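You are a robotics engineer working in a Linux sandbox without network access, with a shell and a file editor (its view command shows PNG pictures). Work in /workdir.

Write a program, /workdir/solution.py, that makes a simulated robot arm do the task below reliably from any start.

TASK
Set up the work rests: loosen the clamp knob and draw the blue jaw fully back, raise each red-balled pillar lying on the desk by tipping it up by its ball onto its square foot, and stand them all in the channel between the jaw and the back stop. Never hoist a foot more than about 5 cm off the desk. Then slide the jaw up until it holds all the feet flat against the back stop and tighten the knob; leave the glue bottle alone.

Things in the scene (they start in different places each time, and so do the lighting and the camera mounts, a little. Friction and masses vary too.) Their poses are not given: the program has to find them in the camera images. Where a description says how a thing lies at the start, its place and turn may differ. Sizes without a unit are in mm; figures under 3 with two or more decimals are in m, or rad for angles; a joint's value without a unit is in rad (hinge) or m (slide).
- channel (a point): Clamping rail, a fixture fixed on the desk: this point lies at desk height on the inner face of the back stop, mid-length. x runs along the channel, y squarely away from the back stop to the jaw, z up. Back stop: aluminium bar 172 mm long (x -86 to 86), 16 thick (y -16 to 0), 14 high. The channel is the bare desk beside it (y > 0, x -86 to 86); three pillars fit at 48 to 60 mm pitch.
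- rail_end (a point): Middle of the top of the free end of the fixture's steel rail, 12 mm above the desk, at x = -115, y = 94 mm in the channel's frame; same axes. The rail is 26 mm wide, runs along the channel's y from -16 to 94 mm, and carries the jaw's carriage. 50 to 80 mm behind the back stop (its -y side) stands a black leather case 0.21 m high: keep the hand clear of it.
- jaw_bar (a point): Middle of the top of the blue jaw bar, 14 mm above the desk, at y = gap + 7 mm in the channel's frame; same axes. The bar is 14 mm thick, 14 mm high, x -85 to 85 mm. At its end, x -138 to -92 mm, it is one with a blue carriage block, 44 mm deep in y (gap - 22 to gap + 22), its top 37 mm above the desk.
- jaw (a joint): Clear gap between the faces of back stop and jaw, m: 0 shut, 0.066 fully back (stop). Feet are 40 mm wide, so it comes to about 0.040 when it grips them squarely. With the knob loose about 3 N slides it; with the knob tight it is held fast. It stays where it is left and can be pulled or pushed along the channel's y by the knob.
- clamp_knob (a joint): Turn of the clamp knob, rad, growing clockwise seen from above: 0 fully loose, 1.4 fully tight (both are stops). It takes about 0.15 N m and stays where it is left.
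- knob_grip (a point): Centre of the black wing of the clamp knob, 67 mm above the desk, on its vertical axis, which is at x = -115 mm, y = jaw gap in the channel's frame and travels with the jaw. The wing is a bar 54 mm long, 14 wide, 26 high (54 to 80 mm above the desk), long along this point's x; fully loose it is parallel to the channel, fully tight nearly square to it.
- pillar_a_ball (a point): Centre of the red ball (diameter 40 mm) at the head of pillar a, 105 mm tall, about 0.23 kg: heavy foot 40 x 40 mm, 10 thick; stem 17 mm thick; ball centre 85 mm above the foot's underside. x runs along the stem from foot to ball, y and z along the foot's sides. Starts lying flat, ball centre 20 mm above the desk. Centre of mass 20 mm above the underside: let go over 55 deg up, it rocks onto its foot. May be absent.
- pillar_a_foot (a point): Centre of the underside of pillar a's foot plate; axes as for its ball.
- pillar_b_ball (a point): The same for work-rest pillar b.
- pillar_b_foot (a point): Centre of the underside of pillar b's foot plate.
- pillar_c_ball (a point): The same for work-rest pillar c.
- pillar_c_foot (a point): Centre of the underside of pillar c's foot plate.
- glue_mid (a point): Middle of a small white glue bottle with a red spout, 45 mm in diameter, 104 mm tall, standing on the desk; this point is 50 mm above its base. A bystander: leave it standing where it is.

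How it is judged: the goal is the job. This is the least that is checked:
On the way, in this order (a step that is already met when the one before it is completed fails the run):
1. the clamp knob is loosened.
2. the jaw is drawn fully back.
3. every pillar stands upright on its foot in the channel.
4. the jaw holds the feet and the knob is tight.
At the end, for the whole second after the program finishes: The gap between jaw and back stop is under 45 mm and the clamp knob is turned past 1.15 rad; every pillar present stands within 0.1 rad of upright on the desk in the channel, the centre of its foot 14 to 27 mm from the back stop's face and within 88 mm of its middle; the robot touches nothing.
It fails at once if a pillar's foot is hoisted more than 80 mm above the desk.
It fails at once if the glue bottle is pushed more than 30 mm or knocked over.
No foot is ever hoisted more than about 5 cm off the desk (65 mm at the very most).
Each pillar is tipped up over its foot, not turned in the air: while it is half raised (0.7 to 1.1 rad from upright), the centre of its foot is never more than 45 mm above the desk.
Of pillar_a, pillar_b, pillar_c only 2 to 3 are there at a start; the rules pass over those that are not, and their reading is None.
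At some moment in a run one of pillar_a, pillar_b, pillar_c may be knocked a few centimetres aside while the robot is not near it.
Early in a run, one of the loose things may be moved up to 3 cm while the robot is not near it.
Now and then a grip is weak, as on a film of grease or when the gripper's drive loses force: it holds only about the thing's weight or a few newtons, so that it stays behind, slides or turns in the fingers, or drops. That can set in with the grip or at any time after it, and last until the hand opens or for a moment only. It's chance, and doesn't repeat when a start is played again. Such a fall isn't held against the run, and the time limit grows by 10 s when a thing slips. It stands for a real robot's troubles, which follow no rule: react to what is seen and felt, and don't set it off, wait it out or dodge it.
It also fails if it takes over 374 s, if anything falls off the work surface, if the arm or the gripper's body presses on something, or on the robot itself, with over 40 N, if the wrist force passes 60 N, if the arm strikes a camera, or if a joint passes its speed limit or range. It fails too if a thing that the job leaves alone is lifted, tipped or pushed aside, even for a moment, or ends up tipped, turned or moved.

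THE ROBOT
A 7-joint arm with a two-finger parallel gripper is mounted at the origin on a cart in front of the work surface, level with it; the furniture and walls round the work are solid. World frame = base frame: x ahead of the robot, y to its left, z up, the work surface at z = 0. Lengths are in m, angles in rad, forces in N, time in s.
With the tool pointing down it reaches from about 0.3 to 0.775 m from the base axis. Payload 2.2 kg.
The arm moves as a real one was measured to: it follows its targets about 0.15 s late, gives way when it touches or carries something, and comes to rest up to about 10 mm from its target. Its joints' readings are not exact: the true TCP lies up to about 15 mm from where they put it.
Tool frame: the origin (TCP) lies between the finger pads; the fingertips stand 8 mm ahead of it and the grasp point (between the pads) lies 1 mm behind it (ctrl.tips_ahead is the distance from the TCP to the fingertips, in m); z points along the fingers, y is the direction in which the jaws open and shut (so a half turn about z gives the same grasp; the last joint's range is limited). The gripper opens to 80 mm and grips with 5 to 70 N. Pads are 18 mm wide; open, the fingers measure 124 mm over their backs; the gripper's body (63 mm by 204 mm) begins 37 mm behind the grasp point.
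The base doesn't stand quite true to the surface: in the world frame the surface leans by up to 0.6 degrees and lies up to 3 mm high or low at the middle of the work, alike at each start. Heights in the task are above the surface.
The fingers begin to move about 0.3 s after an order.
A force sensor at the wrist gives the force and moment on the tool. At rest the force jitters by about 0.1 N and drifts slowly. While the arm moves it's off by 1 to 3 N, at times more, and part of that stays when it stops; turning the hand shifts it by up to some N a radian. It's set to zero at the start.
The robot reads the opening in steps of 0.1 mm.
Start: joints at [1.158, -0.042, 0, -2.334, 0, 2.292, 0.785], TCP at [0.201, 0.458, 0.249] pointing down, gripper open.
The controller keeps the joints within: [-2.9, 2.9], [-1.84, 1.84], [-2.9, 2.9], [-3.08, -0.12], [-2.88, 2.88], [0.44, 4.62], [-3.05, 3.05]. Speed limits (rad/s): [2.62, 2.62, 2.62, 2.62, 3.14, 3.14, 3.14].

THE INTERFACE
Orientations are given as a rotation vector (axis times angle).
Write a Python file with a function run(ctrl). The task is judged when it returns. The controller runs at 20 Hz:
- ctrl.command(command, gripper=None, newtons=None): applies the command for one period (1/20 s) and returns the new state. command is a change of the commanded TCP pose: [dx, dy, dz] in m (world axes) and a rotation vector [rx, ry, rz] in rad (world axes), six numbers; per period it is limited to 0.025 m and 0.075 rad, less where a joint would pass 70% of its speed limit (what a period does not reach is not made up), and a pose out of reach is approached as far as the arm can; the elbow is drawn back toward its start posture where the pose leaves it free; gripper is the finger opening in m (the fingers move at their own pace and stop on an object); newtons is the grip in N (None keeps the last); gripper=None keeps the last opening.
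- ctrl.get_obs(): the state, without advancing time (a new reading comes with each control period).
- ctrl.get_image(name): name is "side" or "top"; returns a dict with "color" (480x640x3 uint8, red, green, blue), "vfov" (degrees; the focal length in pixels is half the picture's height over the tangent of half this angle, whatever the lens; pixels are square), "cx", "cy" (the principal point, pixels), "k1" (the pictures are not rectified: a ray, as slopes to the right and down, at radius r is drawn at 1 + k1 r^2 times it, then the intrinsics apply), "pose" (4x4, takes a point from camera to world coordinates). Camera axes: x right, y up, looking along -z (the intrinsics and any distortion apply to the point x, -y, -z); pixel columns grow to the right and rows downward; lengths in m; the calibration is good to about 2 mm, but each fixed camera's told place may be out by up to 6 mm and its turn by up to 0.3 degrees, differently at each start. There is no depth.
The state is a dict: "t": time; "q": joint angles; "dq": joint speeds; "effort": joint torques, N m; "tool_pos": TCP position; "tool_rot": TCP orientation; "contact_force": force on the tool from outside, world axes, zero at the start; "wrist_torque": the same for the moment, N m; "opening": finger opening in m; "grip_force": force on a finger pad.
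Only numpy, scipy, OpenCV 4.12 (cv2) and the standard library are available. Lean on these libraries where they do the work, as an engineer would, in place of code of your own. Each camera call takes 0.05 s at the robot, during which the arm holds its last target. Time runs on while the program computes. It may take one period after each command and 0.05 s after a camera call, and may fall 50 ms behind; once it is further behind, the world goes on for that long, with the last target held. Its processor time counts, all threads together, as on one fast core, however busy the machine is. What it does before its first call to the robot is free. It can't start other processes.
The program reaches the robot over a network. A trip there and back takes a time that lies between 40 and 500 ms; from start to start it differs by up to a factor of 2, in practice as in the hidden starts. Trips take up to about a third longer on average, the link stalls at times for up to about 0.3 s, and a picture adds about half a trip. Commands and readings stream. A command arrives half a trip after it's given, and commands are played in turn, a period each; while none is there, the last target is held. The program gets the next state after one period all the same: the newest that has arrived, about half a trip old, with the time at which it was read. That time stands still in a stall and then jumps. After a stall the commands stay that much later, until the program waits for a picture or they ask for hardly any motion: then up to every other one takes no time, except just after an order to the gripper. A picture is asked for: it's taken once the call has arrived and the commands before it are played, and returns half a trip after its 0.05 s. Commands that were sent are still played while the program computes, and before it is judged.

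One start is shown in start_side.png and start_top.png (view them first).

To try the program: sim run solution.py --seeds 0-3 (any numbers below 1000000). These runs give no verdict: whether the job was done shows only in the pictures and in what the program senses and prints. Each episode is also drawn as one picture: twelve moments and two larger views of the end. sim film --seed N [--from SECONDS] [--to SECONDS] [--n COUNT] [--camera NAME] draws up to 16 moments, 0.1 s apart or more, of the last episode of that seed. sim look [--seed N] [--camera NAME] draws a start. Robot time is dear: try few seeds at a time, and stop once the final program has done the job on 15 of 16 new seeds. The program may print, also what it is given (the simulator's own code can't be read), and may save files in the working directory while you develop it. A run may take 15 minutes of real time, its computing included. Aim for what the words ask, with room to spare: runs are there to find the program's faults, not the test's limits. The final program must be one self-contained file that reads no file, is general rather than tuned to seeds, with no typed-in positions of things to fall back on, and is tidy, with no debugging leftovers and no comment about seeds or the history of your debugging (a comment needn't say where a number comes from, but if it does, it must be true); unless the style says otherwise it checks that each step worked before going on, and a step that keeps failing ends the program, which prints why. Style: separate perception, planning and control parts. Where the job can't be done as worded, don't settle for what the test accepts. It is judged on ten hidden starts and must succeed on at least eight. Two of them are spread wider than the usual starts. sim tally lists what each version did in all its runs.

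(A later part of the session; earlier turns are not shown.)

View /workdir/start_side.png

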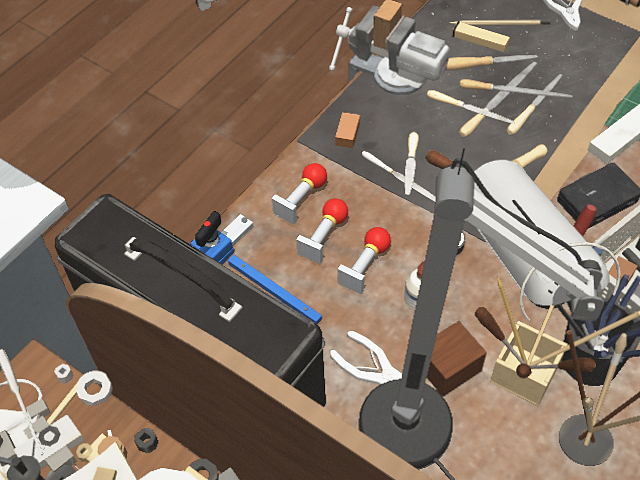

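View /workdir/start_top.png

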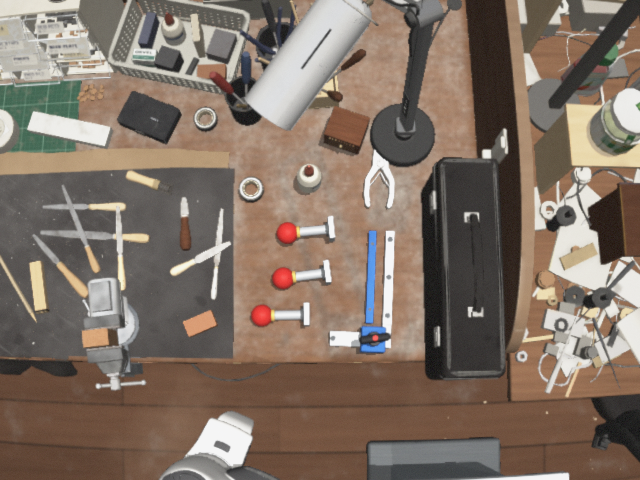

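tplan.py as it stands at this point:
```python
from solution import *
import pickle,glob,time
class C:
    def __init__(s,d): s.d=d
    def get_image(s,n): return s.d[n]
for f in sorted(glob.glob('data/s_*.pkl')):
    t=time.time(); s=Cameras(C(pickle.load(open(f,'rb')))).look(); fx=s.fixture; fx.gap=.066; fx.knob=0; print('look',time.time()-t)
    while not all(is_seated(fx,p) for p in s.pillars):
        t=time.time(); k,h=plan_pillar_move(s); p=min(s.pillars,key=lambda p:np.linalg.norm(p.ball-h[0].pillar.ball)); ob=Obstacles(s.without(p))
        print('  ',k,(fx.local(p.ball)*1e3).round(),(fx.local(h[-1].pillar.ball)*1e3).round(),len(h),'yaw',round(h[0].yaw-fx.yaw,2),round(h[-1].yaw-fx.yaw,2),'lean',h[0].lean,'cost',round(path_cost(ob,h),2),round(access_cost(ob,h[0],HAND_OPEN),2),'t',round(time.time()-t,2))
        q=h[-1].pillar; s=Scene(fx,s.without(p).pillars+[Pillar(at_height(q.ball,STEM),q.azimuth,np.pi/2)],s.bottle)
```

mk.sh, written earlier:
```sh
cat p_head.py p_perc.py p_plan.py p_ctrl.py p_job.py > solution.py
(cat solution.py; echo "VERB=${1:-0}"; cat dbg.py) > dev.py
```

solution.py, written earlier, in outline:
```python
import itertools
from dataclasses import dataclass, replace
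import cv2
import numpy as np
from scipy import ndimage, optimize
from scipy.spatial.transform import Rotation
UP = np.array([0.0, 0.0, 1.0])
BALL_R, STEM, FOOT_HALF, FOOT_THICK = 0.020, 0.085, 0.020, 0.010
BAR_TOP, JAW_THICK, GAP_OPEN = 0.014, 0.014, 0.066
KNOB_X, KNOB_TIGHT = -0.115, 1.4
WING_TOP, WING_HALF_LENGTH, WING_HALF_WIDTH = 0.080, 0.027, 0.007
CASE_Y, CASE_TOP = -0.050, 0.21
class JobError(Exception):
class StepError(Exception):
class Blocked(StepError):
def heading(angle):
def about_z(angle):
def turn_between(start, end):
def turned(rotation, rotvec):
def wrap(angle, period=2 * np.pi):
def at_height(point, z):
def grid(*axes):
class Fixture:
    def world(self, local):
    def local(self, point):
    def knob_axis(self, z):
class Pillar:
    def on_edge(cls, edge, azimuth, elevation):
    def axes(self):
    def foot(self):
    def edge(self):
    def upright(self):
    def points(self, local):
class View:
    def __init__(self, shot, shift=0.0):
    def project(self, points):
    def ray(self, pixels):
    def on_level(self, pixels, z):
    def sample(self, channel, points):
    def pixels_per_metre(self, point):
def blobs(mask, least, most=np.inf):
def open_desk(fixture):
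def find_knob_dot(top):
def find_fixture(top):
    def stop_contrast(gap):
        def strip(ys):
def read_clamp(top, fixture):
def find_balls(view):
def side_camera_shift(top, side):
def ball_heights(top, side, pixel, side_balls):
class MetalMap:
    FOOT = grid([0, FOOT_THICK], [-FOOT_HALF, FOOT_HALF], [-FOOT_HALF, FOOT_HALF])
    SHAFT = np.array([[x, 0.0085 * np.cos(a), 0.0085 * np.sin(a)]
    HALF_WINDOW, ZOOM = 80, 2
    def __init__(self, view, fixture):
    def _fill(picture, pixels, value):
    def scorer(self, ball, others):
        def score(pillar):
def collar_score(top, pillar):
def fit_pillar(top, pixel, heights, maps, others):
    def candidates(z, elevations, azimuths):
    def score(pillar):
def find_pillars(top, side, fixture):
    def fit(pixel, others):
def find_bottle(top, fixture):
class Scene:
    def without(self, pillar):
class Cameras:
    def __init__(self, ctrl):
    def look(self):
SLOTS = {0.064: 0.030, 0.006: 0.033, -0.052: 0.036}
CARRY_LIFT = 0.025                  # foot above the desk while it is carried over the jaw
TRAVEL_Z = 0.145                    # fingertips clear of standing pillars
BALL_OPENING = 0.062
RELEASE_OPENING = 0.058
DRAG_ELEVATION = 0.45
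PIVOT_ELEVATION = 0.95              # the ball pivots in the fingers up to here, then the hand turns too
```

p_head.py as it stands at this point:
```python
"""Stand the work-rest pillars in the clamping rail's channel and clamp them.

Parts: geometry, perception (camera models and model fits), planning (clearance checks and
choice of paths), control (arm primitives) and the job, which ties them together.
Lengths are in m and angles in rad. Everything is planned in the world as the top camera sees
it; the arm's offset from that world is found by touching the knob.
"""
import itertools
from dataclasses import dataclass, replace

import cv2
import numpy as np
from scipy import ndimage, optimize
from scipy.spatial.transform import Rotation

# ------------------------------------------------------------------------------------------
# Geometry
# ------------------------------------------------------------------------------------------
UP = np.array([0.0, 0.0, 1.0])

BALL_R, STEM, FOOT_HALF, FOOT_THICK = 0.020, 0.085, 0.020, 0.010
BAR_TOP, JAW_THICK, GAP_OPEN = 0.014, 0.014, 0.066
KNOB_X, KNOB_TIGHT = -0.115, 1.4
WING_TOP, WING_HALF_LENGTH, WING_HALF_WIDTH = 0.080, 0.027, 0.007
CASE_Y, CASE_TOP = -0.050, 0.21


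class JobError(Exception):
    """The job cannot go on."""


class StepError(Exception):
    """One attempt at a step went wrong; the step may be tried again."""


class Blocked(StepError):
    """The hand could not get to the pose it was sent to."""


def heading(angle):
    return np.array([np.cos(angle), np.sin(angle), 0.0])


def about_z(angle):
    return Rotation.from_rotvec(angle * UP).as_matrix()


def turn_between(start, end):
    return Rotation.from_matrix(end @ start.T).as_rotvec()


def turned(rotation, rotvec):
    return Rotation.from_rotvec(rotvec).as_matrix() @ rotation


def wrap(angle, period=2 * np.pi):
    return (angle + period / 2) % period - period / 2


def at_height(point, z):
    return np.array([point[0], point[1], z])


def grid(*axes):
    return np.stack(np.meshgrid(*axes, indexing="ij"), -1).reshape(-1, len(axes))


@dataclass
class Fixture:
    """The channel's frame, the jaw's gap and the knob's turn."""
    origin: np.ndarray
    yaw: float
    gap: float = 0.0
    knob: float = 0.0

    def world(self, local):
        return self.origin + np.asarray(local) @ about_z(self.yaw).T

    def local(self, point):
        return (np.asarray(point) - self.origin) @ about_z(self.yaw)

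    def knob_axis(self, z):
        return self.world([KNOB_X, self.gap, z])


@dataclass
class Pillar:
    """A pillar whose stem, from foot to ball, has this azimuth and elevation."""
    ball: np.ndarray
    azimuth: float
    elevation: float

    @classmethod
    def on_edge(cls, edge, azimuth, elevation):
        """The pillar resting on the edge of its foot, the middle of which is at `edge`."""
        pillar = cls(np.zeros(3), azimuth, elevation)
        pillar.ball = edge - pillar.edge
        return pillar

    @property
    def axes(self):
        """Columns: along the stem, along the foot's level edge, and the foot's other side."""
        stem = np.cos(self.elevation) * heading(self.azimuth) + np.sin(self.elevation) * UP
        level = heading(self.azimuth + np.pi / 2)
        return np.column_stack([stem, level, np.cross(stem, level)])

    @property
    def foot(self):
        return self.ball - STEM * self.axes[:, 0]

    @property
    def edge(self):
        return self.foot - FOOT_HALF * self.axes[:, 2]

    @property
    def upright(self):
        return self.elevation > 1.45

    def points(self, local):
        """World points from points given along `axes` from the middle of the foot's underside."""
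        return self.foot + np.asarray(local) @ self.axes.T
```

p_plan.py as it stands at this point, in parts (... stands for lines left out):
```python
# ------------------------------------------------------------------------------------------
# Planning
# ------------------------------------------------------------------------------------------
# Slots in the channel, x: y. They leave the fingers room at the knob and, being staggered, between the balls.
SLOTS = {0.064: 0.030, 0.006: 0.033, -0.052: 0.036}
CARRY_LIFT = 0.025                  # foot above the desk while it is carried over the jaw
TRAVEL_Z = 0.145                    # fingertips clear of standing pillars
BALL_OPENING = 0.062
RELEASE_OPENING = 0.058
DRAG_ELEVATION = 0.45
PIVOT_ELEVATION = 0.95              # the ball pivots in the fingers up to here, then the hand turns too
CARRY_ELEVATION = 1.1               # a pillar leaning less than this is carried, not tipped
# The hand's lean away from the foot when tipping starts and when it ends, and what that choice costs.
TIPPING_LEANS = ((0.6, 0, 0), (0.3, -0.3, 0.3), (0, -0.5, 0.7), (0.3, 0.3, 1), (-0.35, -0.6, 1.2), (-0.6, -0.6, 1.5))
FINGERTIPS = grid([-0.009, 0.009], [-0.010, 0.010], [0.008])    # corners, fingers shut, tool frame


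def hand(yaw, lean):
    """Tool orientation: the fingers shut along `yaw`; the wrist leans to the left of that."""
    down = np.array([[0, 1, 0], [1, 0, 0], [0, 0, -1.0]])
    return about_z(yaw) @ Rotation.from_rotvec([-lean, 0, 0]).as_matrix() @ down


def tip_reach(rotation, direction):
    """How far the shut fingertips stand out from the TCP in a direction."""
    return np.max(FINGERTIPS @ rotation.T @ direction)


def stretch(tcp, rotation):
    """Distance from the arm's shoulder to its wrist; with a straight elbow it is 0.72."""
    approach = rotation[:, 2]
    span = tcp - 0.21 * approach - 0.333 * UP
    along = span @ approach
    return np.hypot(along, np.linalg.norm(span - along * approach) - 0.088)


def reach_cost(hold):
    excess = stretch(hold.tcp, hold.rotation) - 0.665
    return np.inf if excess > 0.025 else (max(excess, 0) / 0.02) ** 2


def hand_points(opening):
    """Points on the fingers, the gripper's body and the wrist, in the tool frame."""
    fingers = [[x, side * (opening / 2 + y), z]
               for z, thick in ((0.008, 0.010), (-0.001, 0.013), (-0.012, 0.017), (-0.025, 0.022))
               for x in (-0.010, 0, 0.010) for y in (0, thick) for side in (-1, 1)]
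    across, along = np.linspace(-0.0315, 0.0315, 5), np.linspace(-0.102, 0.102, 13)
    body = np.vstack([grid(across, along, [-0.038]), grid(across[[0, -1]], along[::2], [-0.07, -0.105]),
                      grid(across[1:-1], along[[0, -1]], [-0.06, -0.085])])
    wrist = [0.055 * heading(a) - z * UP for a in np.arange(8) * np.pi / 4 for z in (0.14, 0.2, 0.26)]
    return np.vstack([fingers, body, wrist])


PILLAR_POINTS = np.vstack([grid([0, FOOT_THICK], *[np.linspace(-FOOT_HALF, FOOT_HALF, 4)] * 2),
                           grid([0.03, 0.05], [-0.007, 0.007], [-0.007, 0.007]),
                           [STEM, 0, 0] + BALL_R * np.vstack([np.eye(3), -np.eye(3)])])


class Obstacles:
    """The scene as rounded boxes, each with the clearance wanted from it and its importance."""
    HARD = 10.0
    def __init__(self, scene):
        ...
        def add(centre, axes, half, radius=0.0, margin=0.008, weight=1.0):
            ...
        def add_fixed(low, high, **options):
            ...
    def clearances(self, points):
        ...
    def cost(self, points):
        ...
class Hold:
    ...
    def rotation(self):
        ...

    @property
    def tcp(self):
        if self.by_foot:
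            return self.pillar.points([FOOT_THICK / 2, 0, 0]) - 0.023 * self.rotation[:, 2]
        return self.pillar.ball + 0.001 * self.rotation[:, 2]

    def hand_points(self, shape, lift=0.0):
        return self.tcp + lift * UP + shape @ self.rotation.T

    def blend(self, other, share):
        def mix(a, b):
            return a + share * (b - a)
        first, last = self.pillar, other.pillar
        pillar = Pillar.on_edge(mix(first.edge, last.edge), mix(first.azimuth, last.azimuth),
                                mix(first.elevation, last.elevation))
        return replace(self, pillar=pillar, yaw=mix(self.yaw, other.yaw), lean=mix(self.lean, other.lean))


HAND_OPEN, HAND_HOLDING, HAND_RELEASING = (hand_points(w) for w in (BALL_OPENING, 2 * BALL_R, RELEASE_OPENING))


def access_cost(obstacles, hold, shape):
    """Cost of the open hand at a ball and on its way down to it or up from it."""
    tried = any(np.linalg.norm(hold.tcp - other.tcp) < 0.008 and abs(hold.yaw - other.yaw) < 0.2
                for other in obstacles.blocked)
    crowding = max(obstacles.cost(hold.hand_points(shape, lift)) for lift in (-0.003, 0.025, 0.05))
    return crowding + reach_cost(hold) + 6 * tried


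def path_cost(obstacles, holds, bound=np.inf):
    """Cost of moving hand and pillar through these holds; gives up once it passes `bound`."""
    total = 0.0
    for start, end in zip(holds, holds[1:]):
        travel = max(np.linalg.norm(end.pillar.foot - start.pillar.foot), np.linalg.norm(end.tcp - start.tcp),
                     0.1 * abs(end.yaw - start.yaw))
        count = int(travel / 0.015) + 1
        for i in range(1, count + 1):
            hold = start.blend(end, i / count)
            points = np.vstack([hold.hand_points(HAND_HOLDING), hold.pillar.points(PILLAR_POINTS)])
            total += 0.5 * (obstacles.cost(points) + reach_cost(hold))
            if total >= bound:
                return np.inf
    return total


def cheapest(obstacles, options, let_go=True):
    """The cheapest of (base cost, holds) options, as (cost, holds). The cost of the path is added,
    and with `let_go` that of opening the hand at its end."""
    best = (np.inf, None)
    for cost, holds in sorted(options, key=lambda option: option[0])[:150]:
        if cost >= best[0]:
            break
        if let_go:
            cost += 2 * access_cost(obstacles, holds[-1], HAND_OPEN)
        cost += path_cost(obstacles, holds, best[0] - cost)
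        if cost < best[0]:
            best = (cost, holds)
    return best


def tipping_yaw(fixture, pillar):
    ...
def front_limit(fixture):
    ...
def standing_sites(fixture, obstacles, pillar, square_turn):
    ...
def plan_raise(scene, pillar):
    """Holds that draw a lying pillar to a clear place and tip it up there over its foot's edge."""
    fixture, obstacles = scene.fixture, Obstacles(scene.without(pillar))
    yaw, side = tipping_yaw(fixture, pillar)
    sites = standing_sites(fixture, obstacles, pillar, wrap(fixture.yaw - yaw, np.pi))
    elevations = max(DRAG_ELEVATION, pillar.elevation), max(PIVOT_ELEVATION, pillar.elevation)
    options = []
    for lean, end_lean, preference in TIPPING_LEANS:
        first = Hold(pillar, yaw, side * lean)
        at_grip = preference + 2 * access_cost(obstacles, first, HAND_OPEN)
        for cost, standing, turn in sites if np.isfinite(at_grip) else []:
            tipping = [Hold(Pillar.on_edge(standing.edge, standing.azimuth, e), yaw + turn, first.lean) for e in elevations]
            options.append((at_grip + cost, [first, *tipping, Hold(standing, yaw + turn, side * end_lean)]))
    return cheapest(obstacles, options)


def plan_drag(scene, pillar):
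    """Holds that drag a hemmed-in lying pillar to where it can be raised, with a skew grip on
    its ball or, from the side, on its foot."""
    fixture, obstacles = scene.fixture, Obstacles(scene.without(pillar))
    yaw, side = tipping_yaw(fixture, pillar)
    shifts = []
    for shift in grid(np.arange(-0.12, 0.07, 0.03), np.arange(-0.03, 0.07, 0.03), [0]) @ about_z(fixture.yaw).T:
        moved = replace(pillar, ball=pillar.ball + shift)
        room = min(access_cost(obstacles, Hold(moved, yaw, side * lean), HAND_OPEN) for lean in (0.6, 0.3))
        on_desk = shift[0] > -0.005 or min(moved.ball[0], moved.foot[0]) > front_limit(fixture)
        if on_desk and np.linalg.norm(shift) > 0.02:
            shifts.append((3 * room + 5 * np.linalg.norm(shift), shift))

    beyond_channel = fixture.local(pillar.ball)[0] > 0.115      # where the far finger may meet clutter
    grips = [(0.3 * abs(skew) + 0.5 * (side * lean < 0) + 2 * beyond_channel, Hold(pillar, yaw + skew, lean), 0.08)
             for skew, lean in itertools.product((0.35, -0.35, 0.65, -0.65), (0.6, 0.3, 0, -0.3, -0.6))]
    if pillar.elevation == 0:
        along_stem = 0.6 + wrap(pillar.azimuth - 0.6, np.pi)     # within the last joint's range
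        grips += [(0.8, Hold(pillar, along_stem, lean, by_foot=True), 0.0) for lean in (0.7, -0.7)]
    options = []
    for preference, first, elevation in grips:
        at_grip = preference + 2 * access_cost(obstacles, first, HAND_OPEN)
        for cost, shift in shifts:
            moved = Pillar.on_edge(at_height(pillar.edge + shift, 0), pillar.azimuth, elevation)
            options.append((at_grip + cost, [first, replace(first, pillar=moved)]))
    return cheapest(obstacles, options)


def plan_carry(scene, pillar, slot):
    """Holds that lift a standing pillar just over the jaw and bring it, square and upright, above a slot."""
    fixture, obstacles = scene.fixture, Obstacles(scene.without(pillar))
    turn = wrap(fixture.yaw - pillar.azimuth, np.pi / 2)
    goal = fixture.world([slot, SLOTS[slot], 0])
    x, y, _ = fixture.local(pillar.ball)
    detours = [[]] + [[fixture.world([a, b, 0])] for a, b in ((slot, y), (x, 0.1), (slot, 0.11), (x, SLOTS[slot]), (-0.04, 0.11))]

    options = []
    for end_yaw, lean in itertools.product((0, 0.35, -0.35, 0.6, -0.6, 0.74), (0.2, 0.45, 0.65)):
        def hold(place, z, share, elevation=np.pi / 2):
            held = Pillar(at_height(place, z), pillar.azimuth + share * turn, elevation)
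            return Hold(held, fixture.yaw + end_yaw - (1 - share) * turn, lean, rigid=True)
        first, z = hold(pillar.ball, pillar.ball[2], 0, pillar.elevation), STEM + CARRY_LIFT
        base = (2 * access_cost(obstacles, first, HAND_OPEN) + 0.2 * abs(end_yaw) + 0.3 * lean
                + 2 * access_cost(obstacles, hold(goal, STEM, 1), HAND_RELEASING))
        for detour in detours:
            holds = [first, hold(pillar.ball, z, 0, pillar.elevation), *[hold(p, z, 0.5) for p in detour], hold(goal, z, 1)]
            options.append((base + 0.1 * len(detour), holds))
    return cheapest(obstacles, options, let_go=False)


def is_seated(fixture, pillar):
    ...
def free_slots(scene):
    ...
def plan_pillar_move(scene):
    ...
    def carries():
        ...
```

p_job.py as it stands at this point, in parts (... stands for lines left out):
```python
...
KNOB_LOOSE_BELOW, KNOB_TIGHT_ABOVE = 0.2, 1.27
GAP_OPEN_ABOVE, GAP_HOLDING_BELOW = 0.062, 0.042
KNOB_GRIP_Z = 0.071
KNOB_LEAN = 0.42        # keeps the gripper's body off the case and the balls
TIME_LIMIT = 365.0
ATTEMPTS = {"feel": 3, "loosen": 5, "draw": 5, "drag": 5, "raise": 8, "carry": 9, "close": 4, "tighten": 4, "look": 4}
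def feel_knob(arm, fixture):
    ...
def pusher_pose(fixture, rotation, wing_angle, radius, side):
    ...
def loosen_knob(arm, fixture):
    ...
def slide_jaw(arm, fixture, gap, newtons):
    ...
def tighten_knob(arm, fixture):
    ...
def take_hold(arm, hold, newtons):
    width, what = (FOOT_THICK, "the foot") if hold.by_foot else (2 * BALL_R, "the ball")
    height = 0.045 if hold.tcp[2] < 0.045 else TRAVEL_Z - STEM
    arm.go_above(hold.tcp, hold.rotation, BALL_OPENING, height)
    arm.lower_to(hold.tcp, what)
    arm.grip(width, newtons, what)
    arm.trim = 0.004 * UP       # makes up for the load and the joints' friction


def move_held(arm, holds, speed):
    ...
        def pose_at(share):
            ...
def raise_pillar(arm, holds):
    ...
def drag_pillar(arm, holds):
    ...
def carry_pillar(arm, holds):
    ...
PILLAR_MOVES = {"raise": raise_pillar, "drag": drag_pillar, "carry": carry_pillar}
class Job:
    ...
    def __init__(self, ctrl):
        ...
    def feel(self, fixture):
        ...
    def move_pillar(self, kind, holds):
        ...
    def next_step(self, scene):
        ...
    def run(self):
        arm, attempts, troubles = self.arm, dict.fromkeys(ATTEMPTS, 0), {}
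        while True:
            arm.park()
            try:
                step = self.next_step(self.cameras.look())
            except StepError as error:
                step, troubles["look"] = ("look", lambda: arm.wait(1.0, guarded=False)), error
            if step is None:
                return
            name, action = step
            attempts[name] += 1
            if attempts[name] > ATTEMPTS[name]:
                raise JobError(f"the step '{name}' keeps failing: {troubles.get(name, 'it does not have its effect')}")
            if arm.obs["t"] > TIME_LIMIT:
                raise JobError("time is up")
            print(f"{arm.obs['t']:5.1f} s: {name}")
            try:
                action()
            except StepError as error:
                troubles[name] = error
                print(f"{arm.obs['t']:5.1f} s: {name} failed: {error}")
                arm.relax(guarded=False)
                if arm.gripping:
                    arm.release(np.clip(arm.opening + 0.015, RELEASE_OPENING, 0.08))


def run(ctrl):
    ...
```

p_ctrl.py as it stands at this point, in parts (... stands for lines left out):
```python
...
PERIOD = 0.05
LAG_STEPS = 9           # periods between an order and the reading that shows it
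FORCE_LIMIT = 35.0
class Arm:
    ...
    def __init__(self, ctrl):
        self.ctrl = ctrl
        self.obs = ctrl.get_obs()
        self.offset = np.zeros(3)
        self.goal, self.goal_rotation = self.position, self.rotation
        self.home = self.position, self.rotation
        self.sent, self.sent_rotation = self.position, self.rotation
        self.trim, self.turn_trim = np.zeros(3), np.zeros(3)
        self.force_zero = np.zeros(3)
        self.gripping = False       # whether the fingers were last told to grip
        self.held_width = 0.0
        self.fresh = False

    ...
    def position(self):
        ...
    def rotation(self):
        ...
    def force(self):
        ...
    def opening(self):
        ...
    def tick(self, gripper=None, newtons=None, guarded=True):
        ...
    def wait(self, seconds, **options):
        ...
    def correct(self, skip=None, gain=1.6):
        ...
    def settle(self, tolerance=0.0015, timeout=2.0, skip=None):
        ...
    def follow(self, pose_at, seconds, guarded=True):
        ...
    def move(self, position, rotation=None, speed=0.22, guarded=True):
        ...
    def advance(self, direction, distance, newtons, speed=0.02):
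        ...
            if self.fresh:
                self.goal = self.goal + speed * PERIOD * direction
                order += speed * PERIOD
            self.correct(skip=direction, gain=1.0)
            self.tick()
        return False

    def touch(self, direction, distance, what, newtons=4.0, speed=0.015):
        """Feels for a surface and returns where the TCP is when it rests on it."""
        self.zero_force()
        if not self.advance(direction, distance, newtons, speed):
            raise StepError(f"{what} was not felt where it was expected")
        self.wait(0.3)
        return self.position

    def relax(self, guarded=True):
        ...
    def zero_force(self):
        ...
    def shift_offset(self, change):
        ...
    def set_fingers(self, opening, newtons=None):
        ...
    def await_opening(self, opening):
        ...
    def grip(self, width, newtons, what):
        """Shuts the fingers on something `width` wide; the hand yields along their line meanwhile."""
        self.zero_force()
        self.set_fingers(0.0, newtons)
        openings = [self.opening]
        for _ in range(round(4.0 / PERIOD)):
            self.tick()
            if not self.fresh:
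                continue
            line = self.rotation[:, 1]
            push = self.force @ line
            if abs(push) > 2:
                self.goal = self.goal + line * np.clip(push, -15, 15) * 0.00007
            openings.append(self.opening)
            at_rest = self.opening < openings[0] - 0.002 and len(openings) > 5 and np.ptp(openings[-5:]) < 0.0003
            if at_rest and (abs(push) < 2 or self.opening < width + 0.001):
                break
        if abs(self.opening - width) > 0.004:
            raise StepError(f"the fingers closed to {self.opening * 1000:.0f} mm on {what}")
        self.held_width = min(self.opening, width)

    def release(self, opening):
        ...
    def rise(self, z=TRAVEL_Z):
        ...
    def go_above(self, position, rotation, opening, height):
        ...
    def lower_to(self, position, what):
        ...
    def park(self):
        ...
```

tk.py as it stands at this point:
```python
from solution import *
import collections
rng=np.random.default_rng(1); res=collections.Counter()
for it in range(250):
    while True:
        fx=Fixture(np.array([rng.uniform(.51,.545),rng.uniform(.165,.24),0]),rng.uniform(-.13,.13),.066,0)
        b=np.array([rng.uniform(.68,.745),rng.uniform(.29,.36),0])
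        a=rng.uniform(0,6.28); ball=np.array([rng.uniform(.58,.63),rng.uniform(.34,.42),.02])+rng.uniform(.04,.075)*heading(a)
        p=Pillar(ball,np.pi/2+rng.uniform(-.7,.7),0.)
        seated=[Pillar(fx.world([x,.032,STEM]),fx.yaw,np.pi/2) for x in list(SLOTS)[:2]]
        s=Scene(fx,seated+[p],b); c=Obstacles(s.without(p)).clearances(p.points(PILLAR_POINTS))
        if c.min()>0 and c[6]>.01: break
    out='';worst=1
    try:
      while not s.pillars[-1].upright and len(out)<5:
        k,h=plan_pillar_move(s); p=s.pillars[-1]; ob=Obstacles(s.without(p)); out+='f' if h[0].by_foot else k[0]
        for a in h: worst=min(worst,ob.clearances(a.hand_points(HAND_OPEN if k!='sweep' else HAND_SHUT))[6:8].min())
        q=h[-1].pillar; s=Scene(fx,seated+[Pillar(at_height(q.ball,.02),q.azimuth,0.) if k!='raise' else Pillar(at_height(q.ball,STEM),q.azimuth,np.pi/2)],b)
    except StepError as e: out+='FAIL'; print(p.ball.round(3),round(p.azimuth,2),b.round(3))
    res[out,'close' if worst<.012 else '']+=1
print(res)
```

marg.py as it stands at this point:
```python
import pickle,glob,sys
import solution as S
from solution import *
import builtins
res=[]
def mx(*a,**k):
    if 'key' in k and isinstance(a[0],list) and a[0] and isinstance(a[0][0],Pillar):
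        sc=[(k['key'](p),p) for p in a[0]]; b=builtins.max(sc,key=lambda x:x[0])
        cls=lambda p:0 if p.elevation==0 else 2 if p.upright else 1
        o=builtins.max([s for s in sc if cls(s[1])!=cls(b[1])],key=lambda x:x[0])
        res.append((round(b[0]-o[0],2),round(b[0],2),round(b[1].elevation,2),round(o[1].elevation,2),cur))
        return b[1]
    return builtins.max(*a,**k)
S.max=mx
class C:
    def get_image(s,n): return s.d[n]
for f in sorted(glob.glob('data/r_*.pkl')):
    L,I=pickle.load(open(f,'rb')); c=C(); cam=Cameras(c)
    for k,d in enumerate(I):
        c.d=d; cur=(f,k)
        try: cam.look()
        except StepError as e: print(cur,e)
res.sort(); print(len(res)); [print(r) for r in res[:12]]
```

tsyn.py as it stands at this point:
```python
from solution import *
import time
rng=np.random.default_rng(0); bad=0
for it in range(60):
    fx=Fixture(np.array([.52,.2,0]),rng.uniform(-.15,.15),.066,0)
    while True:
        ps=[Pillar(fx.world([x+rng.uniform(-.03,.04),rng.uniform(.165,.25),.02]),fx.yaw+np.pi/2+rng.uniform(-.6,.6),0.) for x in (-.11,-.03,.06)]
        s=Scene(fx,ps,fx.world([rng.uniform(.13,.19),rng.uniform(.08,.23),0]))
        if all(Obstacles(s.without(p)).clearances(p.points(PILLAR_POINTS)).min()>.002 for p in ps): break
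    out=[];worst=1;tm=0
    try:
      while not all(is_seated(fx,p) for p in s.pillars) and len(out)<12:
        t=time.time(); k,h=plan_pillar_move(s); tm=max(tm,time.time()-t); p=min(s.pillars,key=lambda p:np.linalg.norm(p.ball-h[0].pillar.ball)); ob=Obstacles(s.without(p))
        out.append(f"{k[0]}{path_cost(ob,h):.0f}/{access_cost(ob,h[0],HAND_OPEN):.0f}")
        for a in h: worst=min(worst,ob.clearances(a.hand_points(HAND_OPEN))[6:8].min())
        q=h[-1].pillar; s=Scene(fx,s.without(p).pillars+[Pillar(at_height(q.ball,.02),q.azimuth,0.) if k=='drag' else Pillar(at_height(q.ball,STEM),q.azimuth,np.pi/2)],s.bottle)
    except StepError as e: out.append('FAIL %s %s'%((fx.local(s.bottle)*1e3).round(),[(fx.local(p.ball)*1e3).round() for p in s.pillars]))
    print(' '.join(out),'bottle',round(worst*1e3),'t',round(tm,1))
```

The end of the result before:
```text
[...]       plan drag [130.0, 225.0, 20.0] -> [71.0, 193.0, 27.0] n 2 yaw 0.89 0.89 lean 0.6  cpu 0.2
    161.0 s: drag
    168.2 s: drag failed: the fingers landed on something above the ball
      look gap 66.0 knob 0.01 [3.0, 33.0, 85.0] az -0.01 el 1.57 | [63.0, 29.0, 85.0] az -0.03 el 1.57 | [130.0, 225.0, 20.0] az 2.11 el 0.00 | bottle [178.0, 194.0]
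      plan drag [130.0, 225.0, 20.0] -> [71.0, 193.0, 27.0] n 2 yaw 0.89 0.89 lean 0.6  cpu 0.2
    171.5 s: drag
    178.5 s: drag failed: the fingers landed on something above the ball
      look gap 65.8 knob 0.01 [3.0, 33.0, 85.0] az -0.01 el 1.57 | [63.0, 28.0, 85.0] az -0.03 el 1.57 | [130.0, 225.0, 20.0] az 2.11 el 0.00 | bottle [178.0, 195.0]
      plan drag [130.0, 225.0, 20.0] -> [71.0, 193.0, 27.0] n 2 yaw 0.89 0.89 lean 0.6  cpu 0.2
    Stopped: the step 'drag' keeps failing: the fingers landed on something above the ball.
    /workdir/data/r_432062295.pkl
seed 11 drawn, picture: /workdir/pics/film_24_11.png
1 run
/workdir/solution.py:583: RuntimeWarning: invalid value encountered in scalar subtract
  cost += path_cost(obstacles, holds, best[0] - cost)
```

```bash
cd /workdir; python3 - <<'E'
from solution import *
import pickle
L,I=pickle.load(open('data/r_432062295.pkl','rb'))
class C:
    def get_image(s,n): return s.d[n]
c=C(); cam=Cameras(c); c.d=I[0]; cam.look(); c.d=I[8]; s=cam.look(); fx=s.fixture
p=[p for p in s.pillars if not p.upright][0]; ob=Obstacles(s.without(p)); print(fx,p,fx.local(p.foot))
for lean in (.7,-.7):
    h=Hold(p,.6+wrap(p.azimuth-.6,np.pi),lean,by_foot=True); print(h.yaw,lean,stretch(h.tcp,h.rotation),access_cost(ob,h,HAND_OPEN),(ob.clearances(h.hand_points(HAND_OPEN))*1e3).round())
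print((ob.clearances(p.points(PILLAR_POINTS))*1e3).round(), plan_drag(s,p)[0])
E
```

```text
Fixture(origin=array([0.50465067, 0.17406633, 0.        ]), yaw=-0.11211944148466005, gap=np.float64(0.06587876523435358), knob=0.012261744826978864) Pillar(ball=array([0.6585414 , 0.38275033, 0.02      ]), azimuth=2.001068534216884, elevation=0.0) [0.17345174 0.15179122 0.02      ]
2.001068534216884 0.7 0.5736924150905061 6.398827940394647 [ 90.  59. 176. 155. 125.  63.   5.  17.  48.  66. 105.  24.  48.  77.]
2.001068534216884 -0.7 0.844608874894754 inf [165. 118. 273. 265. 268. 127. -20.  -8. 195. 201. 185. 148. 152. 136.]
[158.  94. 246. 240. 246. 191.  -3.   9. 173. 179. 160. 134. 138. 119.] 4.86603143450278
```

```bash
cd /workdir; python3 - <<'E'
import re
def sub(s,a,b):
    assert a in s,a
    return s.replace(a,b)
h=open('p_head.py').read(); h=sub(h,"import itertools","import functools\nimport itertools"); open('p_head.py','w').write(h)
s=open('p_plan.py').read()
s=sub(s,"BALL_OPENING = 0.062\n","BALL_OPENING, FOOT_OPENING = 0.062, 0.032\n")
s=sub(s,"def hand_points(opening):","@functools.cache\ndef hand_points(opening):")
s=sub(s,'''    def hand_points(self, shape, lift=0.0):
        return self.tcp + lift * UP + shape @ self.rotation.T
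''','''    @property
    def width(self):
        return FOOT_THICK if self.by_foot else 2 * BALL_R

    @property
    def opening(self):
        return FOOT_OPENING if self.by_foot else BALL_OPENING

    def hand_points(self, opening):
        return self.tcp + hand_points(opening) @ self.rotation.T
''')
s=re.sub(r"HAND_OPEN, HAND_HOLDING, HAND_RELEASING = .*\n\n\n","",s)
s=sub(s,"def access_cost(obstacles, hold, shape):","def access_cost(obstacles, hold):")
s=sub(s,"at a ball and on its way down to it or up from it","at a hold and on its way down to it or up from it")
s=sub(s,"    tried = any(","    tried = sum(")
s=sub(s,"    crowding = max(obstacles.cost(hold.hand_points(shape, lift)) for","    points = hold.hand_points(hold.opening)\n    crowding = max(obstacles.cost(points + lift * UP) for")
s=s.replace(", HAND_OPEN)",")").replace(", HAND_RELEASING)",")").replace("HAND_HOLDING","hold.width")
s=sub(s,"RELEASE_OPENING = 0.058\n","RELEASE_OPENING = 0.058             # between the balls in the channel\n")
s=sub(s,"        cost += path_cost(obstacles, holds, best[0] - cost)\n","        if cost < best[0]:\n            cost += path_cost(obstacles, holds, best[0] - cost)\n")
open('p_plan.py','w').write(s)
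s=open('p_job.py').read()
s=sub(s,'''    width, what = (FOOT_THICK, "the foot") if hold.by_foot else (2 * BALL_R, "the ball")''','''    what = "the foot" if hold.by_foot else "the ball"''')
s=sub(s,"hold.rotation, BALL_OPENING, height","hold.rotation, hold.opening, height"); s=sub(s,"arm.grip(width,","arm.grip(hold.width,")
s=sub(s,"speed=0.015)\n    arm.release(BALL_OPENING)","speed=0.015)\n    arm.release(holds[0].opening)")
s=sub(s,"np.clip(arm.opening + 0.015, RELEASE_OPENING, 0.08)","arm.opening_before_grip")
open('p_job.py','w').write(s)
s=open('p_ctrl.py').read()
s=sub(s,"        self.held_width = 0.0\n        self.fresh","        self.held_width = self.opening_before_grip = 0.0\n        self.fresh")
s=sub(s,"        self.zero_force()\n        self.set_fingers(0.0, newtons)","        self.zero_force()\n        self.opening_before_grip = min(self.opening, 0.08)\n        self.set_fingers(0.0, newtons)")
s=sub(s,"self.opening < openings[0] - 0.002 and len","self.opening < self.opening_before_grip - 0.002 and len"); s=sub(s,"openings = [self.opening]","openings = []"); s=sub(s,"len(openings) > 5","len(openings) >= 5")
open('p_ctrl.py','w').write(s)
E
sed -i "s/a.hand_points(HAND_OPEN if k!='sweep' else HAND_SHUT)/a.hand_points(a.opening)/" tk.py; sh mk.sh 0; python3 tk.py; python3 - <<'E'
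from solution import *
import pickle
L,I=pickle.load(open('data/r_432062295.pkl','rb'))
class C:
    def get_image(s,n): return s.d[n]
c=C(); cam=Cameras(c); c.d=I[0]; cam.look(); c.d=I[8]; s=cam.look(); fx=s.fixture
for i in range(4):
    k,h=plan_pillar_move(s); print(k,h[0].by_foot,h[0].yaw,fx.local(h[-1].pillar.ball)); s=replace(s,blocked=s.blocked+(h[0],))
E
sim run dev.py --seeds 11 | grep -v -E "offset" | tail -24 | cut -c1-200
```

```text
[0.648 0.289 0.02 ] 2.03 [0.697 0.31  0.   ]
[0.657 0.336 0.02 ] 1.82 [0.711 0.345 0.   ]
Counter({('r', ''): 160, ('dr', ''): 66, ('fr', ''): 13, ('dr', 'close'): 7, ('FAIL', ''): 2, ('r', 'close'): 1, ('dddr', ''): 1})
drag False 0.7802722074219878 [0.07054128 0.19299    0.02672878]
drag False 1.080272207421988 [0.07054128 0.19299    0.02672878]
drag False 0.7802722074219878 [0.07054128 0.19299    0.02672878]
drag False 1.080272207421988 [0.07054128 0.19299    0.02672878]
    127.7 s: drag
    134.4 s: drag failed: the fingers landed on something above the ball
      look gap 65.9 knob 0.03 [4.0, 31.0, 85.0] az -0.02 el 1.57 | [62.0, 28.0, 85.0] az -0.05 el 1.57 | [130.0, 224.0, 20.0] az 2.12 el 0.00 | bottle [178.0, 194.0]
      plan drag [130.0, 224.0, 20.0] -> [71.0, 193.0, 27.0] n 2 yaw 1.19 1.19 lean 0.6  cpu 0.2
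    137.6 s: drag
    145.2 s: drag failed: the fingers landed on something above the ball
      look gap 65.8 knob 0.03 [4.0, 32.0, 85.0] az -0.01 el 1.57 | [62.0, 28.0, 85.0] az -0.04 el 1.57 | [130.0, 225.0, 20.0] az 2.11 el 0.00 | bottle [178.0, 194.0]
      plan drag [130.0, 225.0, 20.0] -> [71.0, 193.0, 27.0] n 2 yaw 0.89 0.89 lean 0.6  cpu 0.2
    148.7 s: drag
    156.2 s: drag failed: the fingers landed on something above the ball
      look gap 66.0 knob 0.03 [4.0, 31.0, 85.0] az -0.02 el 1.57 | [62.0, 28.0, 85.0] az -0.05 el 1.57 | [130.0, 225.0, 20.0] az 2.11 el 0.00 | bottle [178.0, 195.0]
      plan drag [130.0, 225.0, 20.0] -> [71.0, 193.0, 27.0] n 2 yaw 1.19 1.19 lean 0.6  cpu 0.2
    159.4 s: drag
    167.2 s: drag failed: the fingers landed on something above the ball
      look gap 66.0 knob 0.03 [62.0, 28.0, 85.0] az -0.04 el 1.57 | [4.0, 32.0, 85.0] az -0.01 el 1.57 | [130.0, 225.0, 20.0] az 2.11 el 0.00 | bottle [178.0, 194.0]
      plan drag [130.0, 225.0, 20.0] -> [70.0, 195.0, 20.0] n 2 yaw 2.11 2.11 lean 0.7 FOOT cpu 0.2
    170.7 s: drag
    181.4 s: drag failed: the fingers did not get down to the foot
      look gap 66.0 knob 0.03 [4.0, 32.0, 85.0] az -0.02 el 1.57 | [62.0, 28.0, 85.0] az -0.04 el 1.57 | [130.0, 225.0, 20.0] az 2.11 el 0.00 | bottle [178.0, 194.0]
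      plan drag [130.0, 225.0, 20.0] -> [71.0, 193.0, 27.0] n 2 yaw 0.89 0.89 lean 0.6  cpu 0.2
    Stopped: the step 'drag' keeps failing: the fingers did not get down to the foot.
    /workdir/data/r_622540262.pkl
seed 11 drawn, picture: /workdir/pics/film_25_11.png
1 run
```

```bash
cd /workdir; python3 - <<'E'
from solution import *
import pickle
np.set_printoptions(suppress=True,linewidth=200)
L,I=pickle.load(open('data/r_622540262.pkl','rb'))
for r in [r for r in L if 172.5<r[0]<181.6][::8]: print(round(r[0],1),(r[1]*1e3).round(),(r[2]*1e3).round(),(r[3]*1e3).round(),r[4].round(1),r[8].round(2),r[9].round(2))
print(max(abs(r[10]/[2.62,2.62,2.62,2.62,3.14,3.14,3.14]).max() for r in L))
class C:
    def get_image(s,n): return s.d[n]
c=C(); cam=Cameras(c); c.d=I[0]; cam.look(); c.d=I[8]; s=cam.look(); fx=s.fixture
p=[p for p in s.pillars if not p.upright][0]; ob=Obstacles(s.without(p))
h=Hold(p,.6+wrap(p.azimuth-.6,np.pi),.7,by_foot=True); print(access_cost(ob,h),(ob.clearances(h.hand_points(.032))*1e3).round())
h2=replace(h,pillar=replace(p,ball=p.ball+[-.06,-.03,0])); print(path_cost(ob,[h,h2]))
for u in (.2,.4,.6,.8,1): x=h.blend(h2,u); print((ob.clearances(np.vstack([x.hand_points(.01),x.pillar.points(PILLAR_POINTS)]))*1e3).round())
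E
```

```text
172.5 [206. 455. 247.] [203. 457. 246.] [0. 0. 0.] [ 0.3 -0.6 -1. ] [-0.02  0.   -0.01] [ 1.26 -0.02 -0.13 -2.29 -0.02  2.25  0.76]
172.9 [235. 443. 239.] [208. 454. 245.] [0. 0. 0.] [ 0.3 -0.2 -0.7] [ 0.02  0.05 -0.16] [ 1.25 -0.02 -0.13 -2.29 -0.02  2.25  0.74]
173.3 [283. 424. 226.] [237. 438. 240.] [0. 0. 0.] [-0.2  0.  -0.5] [ 0.06  0.08 -0.27] [ 1.2  -0.01 -0.13 -2.29 -0.09  2.25  0.59]
173.7 [344. 399. 209.] [290. 415. 224.] [0. 0. 0.] [ 1.1 -0.4  0.8] [ 0.07  0.09 -0.32] [ 1.13  0.04 -0.15 -2.29 -0.23  2.31  0.33]
174.1 [412. 372. 190.] [354. 390. 207.] [0. 0. 0.] [-0.  -1.1 -0.1] [ 0.09  0.1  -0.36] [ 1.06  0.1  -0.18 -2.29 -0.42  2.42  0.04]
174.5 [481. 345. 172.] [420. 361. 188.] [0. 0. 0.] [-0.6  0.   0.5] [ 0.09  0.1  -0.37] [ 0.97  0.17 -0.23 -2.29 -0.63  2.61 -0.24]
174.9 [543. 319. 155.] [486. 332. 171.] [0. 0. 0.] [ 0.4 -0.3 -0.6] [ 0.09  0.09 -0.34] [ 0.87  0.28 -0.3  -2.25 -0.86  2.85 -0.5 ]
175.3 [593. 299. 141.] [546. 308. 155.] [0. 0. 0.] [-0.2 -1.3 -1.5] [ 0.07  0.08 -0.29] [ 0.78  0.42 -0.37 -2.15 -1.02  3.08 -0.74]
175.7 [625. 287. 132.] [595. 288. 140.] [0. 0. 0.] [-0.5  0.3 -0.7] [ 0.03  0.05 -0.2 ] [ 0.67  0.55 -0.37 -2.03 -1.05  3.26 -1.03]
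176.1 [635. 284. 128.] [622. 279. 131.] [0. 0. 0.] [ 0.8 -0.8 -1.2] [-0.01  0.02 -0.07] [ 0.5   0.61 -0.24 -1.95 -1.03  3.31 -1.29]
176.5 [662. 296. 100.] [631. 282. 126.] [0. 0. 0.] [-0.3  0.4 -0.5] [-0.02  0.02 -0.02] [ 0.44  0.64 -0.17 -1.93 -0.91  3.31 -1.48]
176.9 [678. 304.  83.] [656. 297. 100.] [0. 0. 0.] [-0.2 -0.5 -0.2] [-0.01  0.01 -0.01] [ 0.41  0.75 -0.11 -1.83 -0.77  3.31 -1.62]
177.3 [678. 304.  83.] [673. 302.  82.] [0. 0. 0.] [-0.1  0.1 -1.1] [ 0.    0.01 -0.01] [ 0.39  0.83 -0.08 -1.75 -0.65  3.31 -1.74]
177.7 [678. 304.  83.] [677. 303.  85.] [ 2.  1. -1.] [-0.  -0.2 -1.2] [ 0.    0.   -0.01] [ 0.39  0.83 -0.06 -1.75 -0.57  3.31 -1.82]
178.1 [678. 304.  69.] [679. 304.  83.] [ 2.  1. -1.] [0.5 0.2 0.4] [-0.  0. -0.] [ 0.39  0.84 -0.05 -1.75 -0.49  3.31 -1.9 ]
178.5 [678. 304.  53.] [676. 301.  64.] [ 3.  1. -1.] [ 0.4 -0.6 -0.3] [-0.01  0.02 -0.  ] [ 0.39  0.87 -0.04 -1.75 -0.42  3.31 -1.98]
178.9 [678. 304.  37.] [674. 301.  49.] [ 4.  3. -1.] [-0.1 -0.6  0.8] [-0.01  0.03 -0.  ] [ 0.39  0.9  -0.04 -1.75 -0.35  3.32 -2.04]
179.3 [678. 304.  38.] [677. 301.  43.] [ 4.  3. -1.] [ 0.3 -0.5 -0.2] [-0.01  0.02 -0.  ] [ 0.4   0.92 -0.04 -1.73 -0.29  3.33 -2.09]
179.7 [678. 304.  38.] [677. 303.  43.] [ 4.  4. -4.] [0.  0.5 0.2] [-0.01  0.02  0.  ] [ 0.4   0.92 -0.03 -1.73 -0.25  3.33 -2.13]
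180.1 [678. 304.  38.] [678. 302.  43.] [ 5.  5. -8.] [ 0.1 -0.5 -0.2] [-0.01  0.02 -0.  ] [ 0.4   0.92 -0.03 -1.73 -0.22  3.33 -2.17]
180.5 [678. 304.  38.] [679. 302.  44.] [  5.   6. -12.] [ 0.1 -0.2  0.2] [-0.01  0.01  0.  ] [ 0.4   0.92 -0.02 -1.73 -0.19  3.34 -2.2 ]
180.9 [678. 304.  38.] [680. 303.  46.] [  4.   7. -17.] [ 0.  -0.4 -0.1] [-0.01  0.01  0.  ] [ 0.4   0.92 -0.02 -1.73 -0.17  3.34 -2.22]
181.3 [678. 304.  38.] [681. 304.  46.] [  3.   7. -20.] [ 0.2 -0.3  0.2] [-0.01  0.01  0.  ] [ 0.4   0.92 -0.01 -1.73 -0.15  3.34 -2.24]
0.4341031676151099
6.996045741985324 [ 91.  59. 176. 155. 125.  63.   4.  16.  48.  66. 105.  25.  48.  78.]
3.1360499969582336
[ 81.  49. 167. 145. 117.  56.   7.  19.  36.  55. 102.  19.  42.  66.]
[ 71.  40. 158. 135. 109.  48.  17.  29.  26.  46.  93.  13.  32.  55.]
[ 60.  34. 147. 125. 101.  41.  29.  41.  17.  39.  83.   4.  26.  46.]
[ 49.  32. 136. 117.  90.  34.  41.  53.  11.  35.  73.   1.  19.  40.]
[ 40.  29. 126. 106.  79.  26.  54.  66.  11.  35.  61.   3.  10.  37.]
```

```bash
cd /workdir; sim film --seed 11 --from 179.5 --to 181.3 --n 2 --camera side; sim film --seed 11 --from 179.5 --to 181.3 --n 2 --camera top;  python3 - <<'E'
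import cv2,numpy as np,glob,os
f=sorted(glob.glob('pics/part_*_11.png'),key=os.path.getmtime)
cv2.imwrite('m.png',np.vstack([cv2.imread(x) for x in f[-2:]]))
E
```

View /workdir/m.png

```text
picture: /workdir/pics/part_10_11.png
picture: /workdir/pics/part_11_11.png
```

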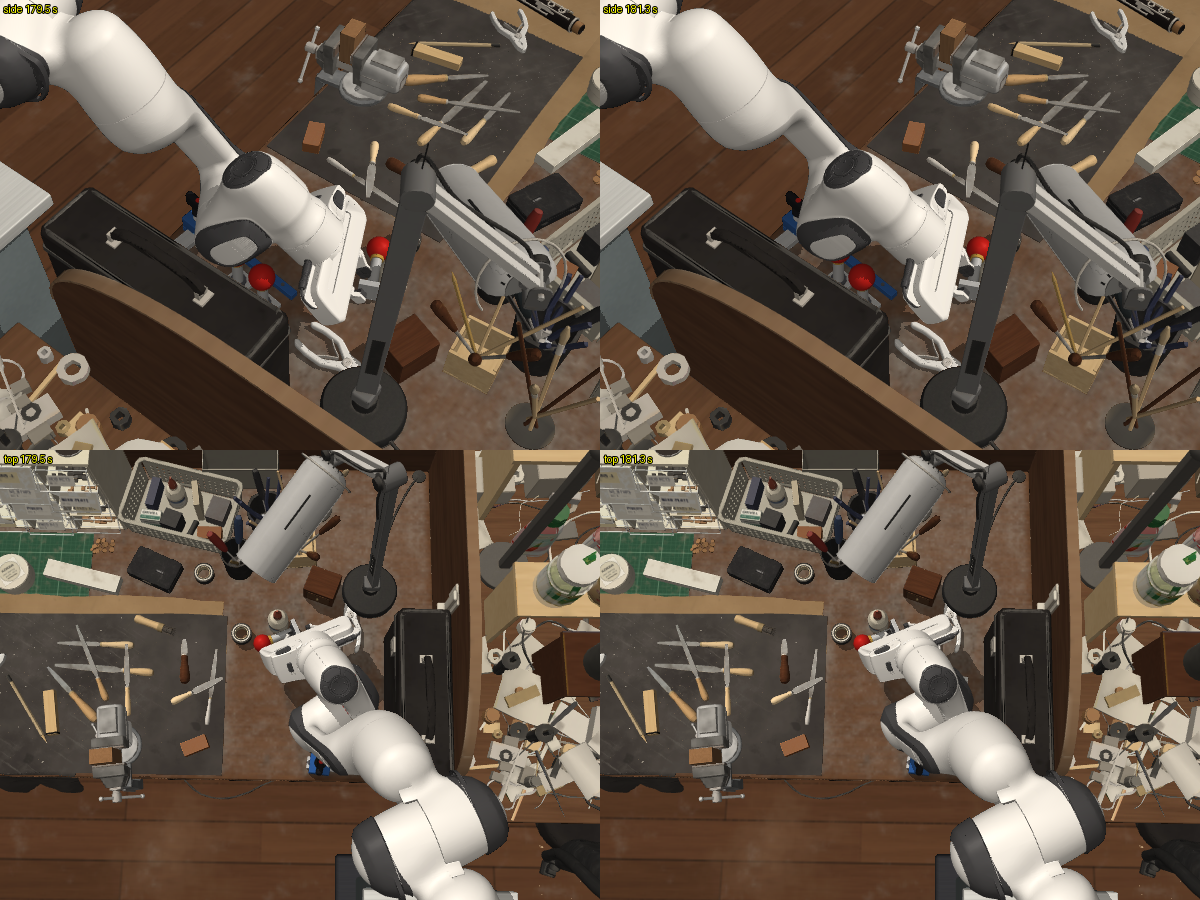

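```bash
cd /workdir; python3 - <<'E'
def sub(s,a,b):
    assert a in s,a
    return s.replace(a,b)
def cut(s,a,b,new):
    i=s.index(a); j=s.index(b,i); return s[:i]+new+s[j:]
s=open('p_plan.py').read()
s=cut(s,"def stretch(","@functools",'''def wrist_joint(tcp, rotation):
    """About where the arm's sixth joint is at this tool pose, and its axis."""
    approach = rotation[:, 2]
    span = tcp - 0.21 * approach - SHOULDER
    outward = span - (span @ approach) * approach
    outward /= np.linalg.norm(outward)
    return SHOULDER + span - 0.088 * outward, np.cross(outward, approach)


def reach_cost(hold):
    """Grows as the elbow straightens; it is straight with the wrist 0.72 from the shoulder."""
    excess = np.linalg.norm(wrist_joint(hold.tcp, hold.rotation)[0] - SHOULDER) - 0.665
    return np.inf if excess > 0.025 else (max(excess, 0) / 0.02) ** 2


''')
s=sub(s,"FINGERTIPS =","SHOULDER = 0.333 * UP\nFINGERTIPS =")
s=sub(s,"the gripper's body and the wrist,","the gripper's body and the last link,")
s=sub(s,"        return self.tcp + hand_points(opening) @ self.rotation.T\n",'''        """World points on the hand and on the housing of the wrist joint behind it."""
        tcp, rotation = self.tcp, self.rotation
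        joint, axis = wrist_joint(tcp, rotation)
        return np.vstack([tcp + hand_points(opening) @ rotation.T, joint + HOUSING, joint + 0.07 * axis + HOUSING])
''')
s=sub(s,"PILLAR_POINTS = np.vstack","""HOUSING = np.array([0.06 * v / np.linalg.norm(v) for v in grid(*[[-1, 0, 1]] * 2, [-1, 0]) if v.any()])
PILLAR_POINTS = np.vstack""")
s=sub(s,"            return self.pillar.points([FOOT_THICK / 2, 0, 0]) - 0.023 * self.rotation[:, 2]\n",
"            near_side = np.sign(self.lean) * heading(self.yaw + np.pi / 2)\n            return self.pillar.points([FOOT_THICK / 2, 0, 0]) + 0.017 * near_side + 0.015 * UP\n")
s=sub(s,"for lean in (0.7, -0.7)]","for lean in (0.7, 0.5, -0.5, -0.7)]")
s=sub(s,"abs(hold.yaw - other.yaw) < 0.2","abs(hold.yaw - other.yaw) < 0.4"); s=sub(s,"+ 6 * tried","+ 15 * tried")
open('p_plan.py','w').write(s)
E
sh mk.sh 0; python3 - <<'E'
from solution import *
import pickle,glob
def fk(q):
    T=np.eye(4); out=[]
    for (a,d,al),t in zip([(0,.333,0),(0,0,-1),(0,.316,1),(.0825,0,1),(-.0825,.384,-1),(0,0,1),(.088,0,1)],q):
        A=np.eye(4); A[:3,:3]=Rotation.from_rotvec([al*np.pi/2,0,0]).as_matrix(); A[0,3]=a; B=np.eye(4); B[:3,:3]=about_z(t); B[2,3]=d; T=T@A@B; out.append(T)
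    return out
E=[]
for f in glob.glob('data/r_*.pkl'):
    L=pickle.load(open(f,'rb'))[0]
    if not L or len(L[0])<11: continue
    for r in L[::20]:
        F=fk(r[9]); R=F[6][:3,:3]; tcp=F[6][:3,3]+.2104*R[:,2]; j,ax=wrist_joint(tcp,R)
        if tcp[2]<.13: E.append((np.linalg.norm(j-F[5][:3,3]),abs(ax@F[5][:3,2])))
E=np.array(E); print('wrist joint error',np.percentile(E[:,0],[50,95,100]).round(3),E[:,1].min())
L,I=pickle.load(open('data/r_432062295.pkl','rb'))
class C:
    def get_image(s,n): return s.d[n]
c=C(); cam=Cameras(c); c.d=I[0]; cam.look(); c.d=I[8]; s=cam.look(); fx=s.fixture
for i in range(4):
    k,h=plan_pillar_move(s); ob=Obstacles(s.without([p for p in s.pillars if not p.upright][0]))
    print(k,h[0].by_foot,round(h[0].yaw,2),h[0].lean,fx.local(h[-1].pillar.ball).round(3),[(ob.clearances(a.hand_points(a.opening))*1e3).round()[5:].tolist() for a in h]); s=replace(s,blocked=s.blocked+(h[0],))
E
python3 tk.py; sed -i 's/,HAND_OPEN)/)/; s/a.hand_points(HAND_OPEN)/a.hand_points(a.opening)/; s/hand_points(HAND_OPEN/hand_points(a.opening/' tplan.py tsyn.py; python3 tsyn.py | grep -E "FAIL|[df].*d.*d|[3-9]/|/[3-9]" ; python3 tplan.py | grep -v look | head -6
```

```text
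wrist joint error [0.017 0.042 0.064] 0.7326398478187705
drag False 0.78 0.6 [0.071 0.193 0.027] [[192.0, 26.0, 38.0, 109.0, 119.0, 115.0, 95.0, 105.0, 110.0], [160.0, 51.0, 63.0, 58.0, 69.0, 86.0, 78.0, 88.0, 95.0]]
drag True 2.0 0.5 [0.07  0.195 0.02 ] [[47.0, 8.0, 20.0, 20.0, 44.0, 107.0, 41.0, 65.0, 81.0], [16.0, 74.0, 86.0, 32.0, 54.0, 66.0, -3.0, 11.0, 43.0]]
drag False 0.78 0.6 [0.071 0.193 0.027] [[192.0, 26.0, 38.0, 109.0, 119.0, 115.0, 95.0, 105.0, 110.0], [160.0, 51.0, 63.0, 58.0, 69.0, 86.0, 78.0, 88.0, 95.0]]
drag True 2.0 0.5 [0.07  0.195 0.02 ] [[47.0, 8.0, 20.0, 20.0, 44.0, 107.0, 41.0, 65.0, 81.0], [16.0, 74.0, 86.0, 32.0, 54.0, 66.0, -3.0, 11.0, 43.0]]
[0.648 0.289 0.02 ] 2.03 [0.697 0.31  0.   ]
[0.657 0.336 0.02 ] 1.82 [0.711 0.345 0.   ]
Counter({('r', ''): 160, ('dr', ''): 66, ('fr', ''): 14, ('dr', 'close'): 6, ('FAIL', ''): 2, ('r', 'close'): 1, ('dddr', ''): 1})
r0/0 c0/0 r0/0 c0/0 d0/3 r0/0 c0/0 bottle 11 t 0.3
r0/0 c0/0 r0/0 c0/0 d0/3 r0/0 c0/0 bottle 9 t 0.2
r0/0 c4/0 d0/0 r0/0 c0/0 d0/0 r0/0 c0/0 bottle 34 t 0.4
r0/0 c0/0 r0/0 c0/0 d1/7 r0/0 c0/0 bottle 11 t 0.3
r0/0 c4/0 d0/0 r0/0 c0/0 r0/0 c0/0 bottle 29 t 0.5
r0/0 c3/0 d0/0 r0/0 c5/0 r0/0 c0/0 bottle 23 t 0.3
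r0/1 c0/0 r0/0 c0/0 d0/8 r0/0 c0/0 bottle 3 t 0.3
r0/0 c3/0 r0/1 c0/0 d0/0 r0/0 c0/0 bottle 35 t 0.2
r0/0 c0/0 r0/0 c4/0 r0/0 c0/0 bottle 31 t 0.5
   raise [ 47. 205.  20.] [ 15. 130.  85.] 4 yaw -0.32 -0.32 lean 0.3 cost 0.0 0.0 t 0.32
   carry [ 15. 130.  85.] [ 64.  30. 110.] 3 yaw -0.32 0.0 lean 0.2 cost 0.0 0.0 t 0.02
   raise [-46. 237.  20.] [-30. 130.  85.] 4 yaw 0.19 0.19 lean 0.6 cost 0.0 0.7 t 0.22
   carry [-30. 130.  85.] [  6.  33. 110.] 3 yaw 0.79 0.6 lean 0.45 cost 0.0 0.0 t 0.02
   raise [-115.  233.   20.] [-60. 130.  85.] 4 yaw -0.01 -0.01 lean 0.6 cost 0.0 0.0 t 0.11
   carry [-60. 130.  85.] [-52.  36. 110.] 3 yaw 0.73 0.74 lean 0.65 cost 0.0 0.0 t 0.02
```

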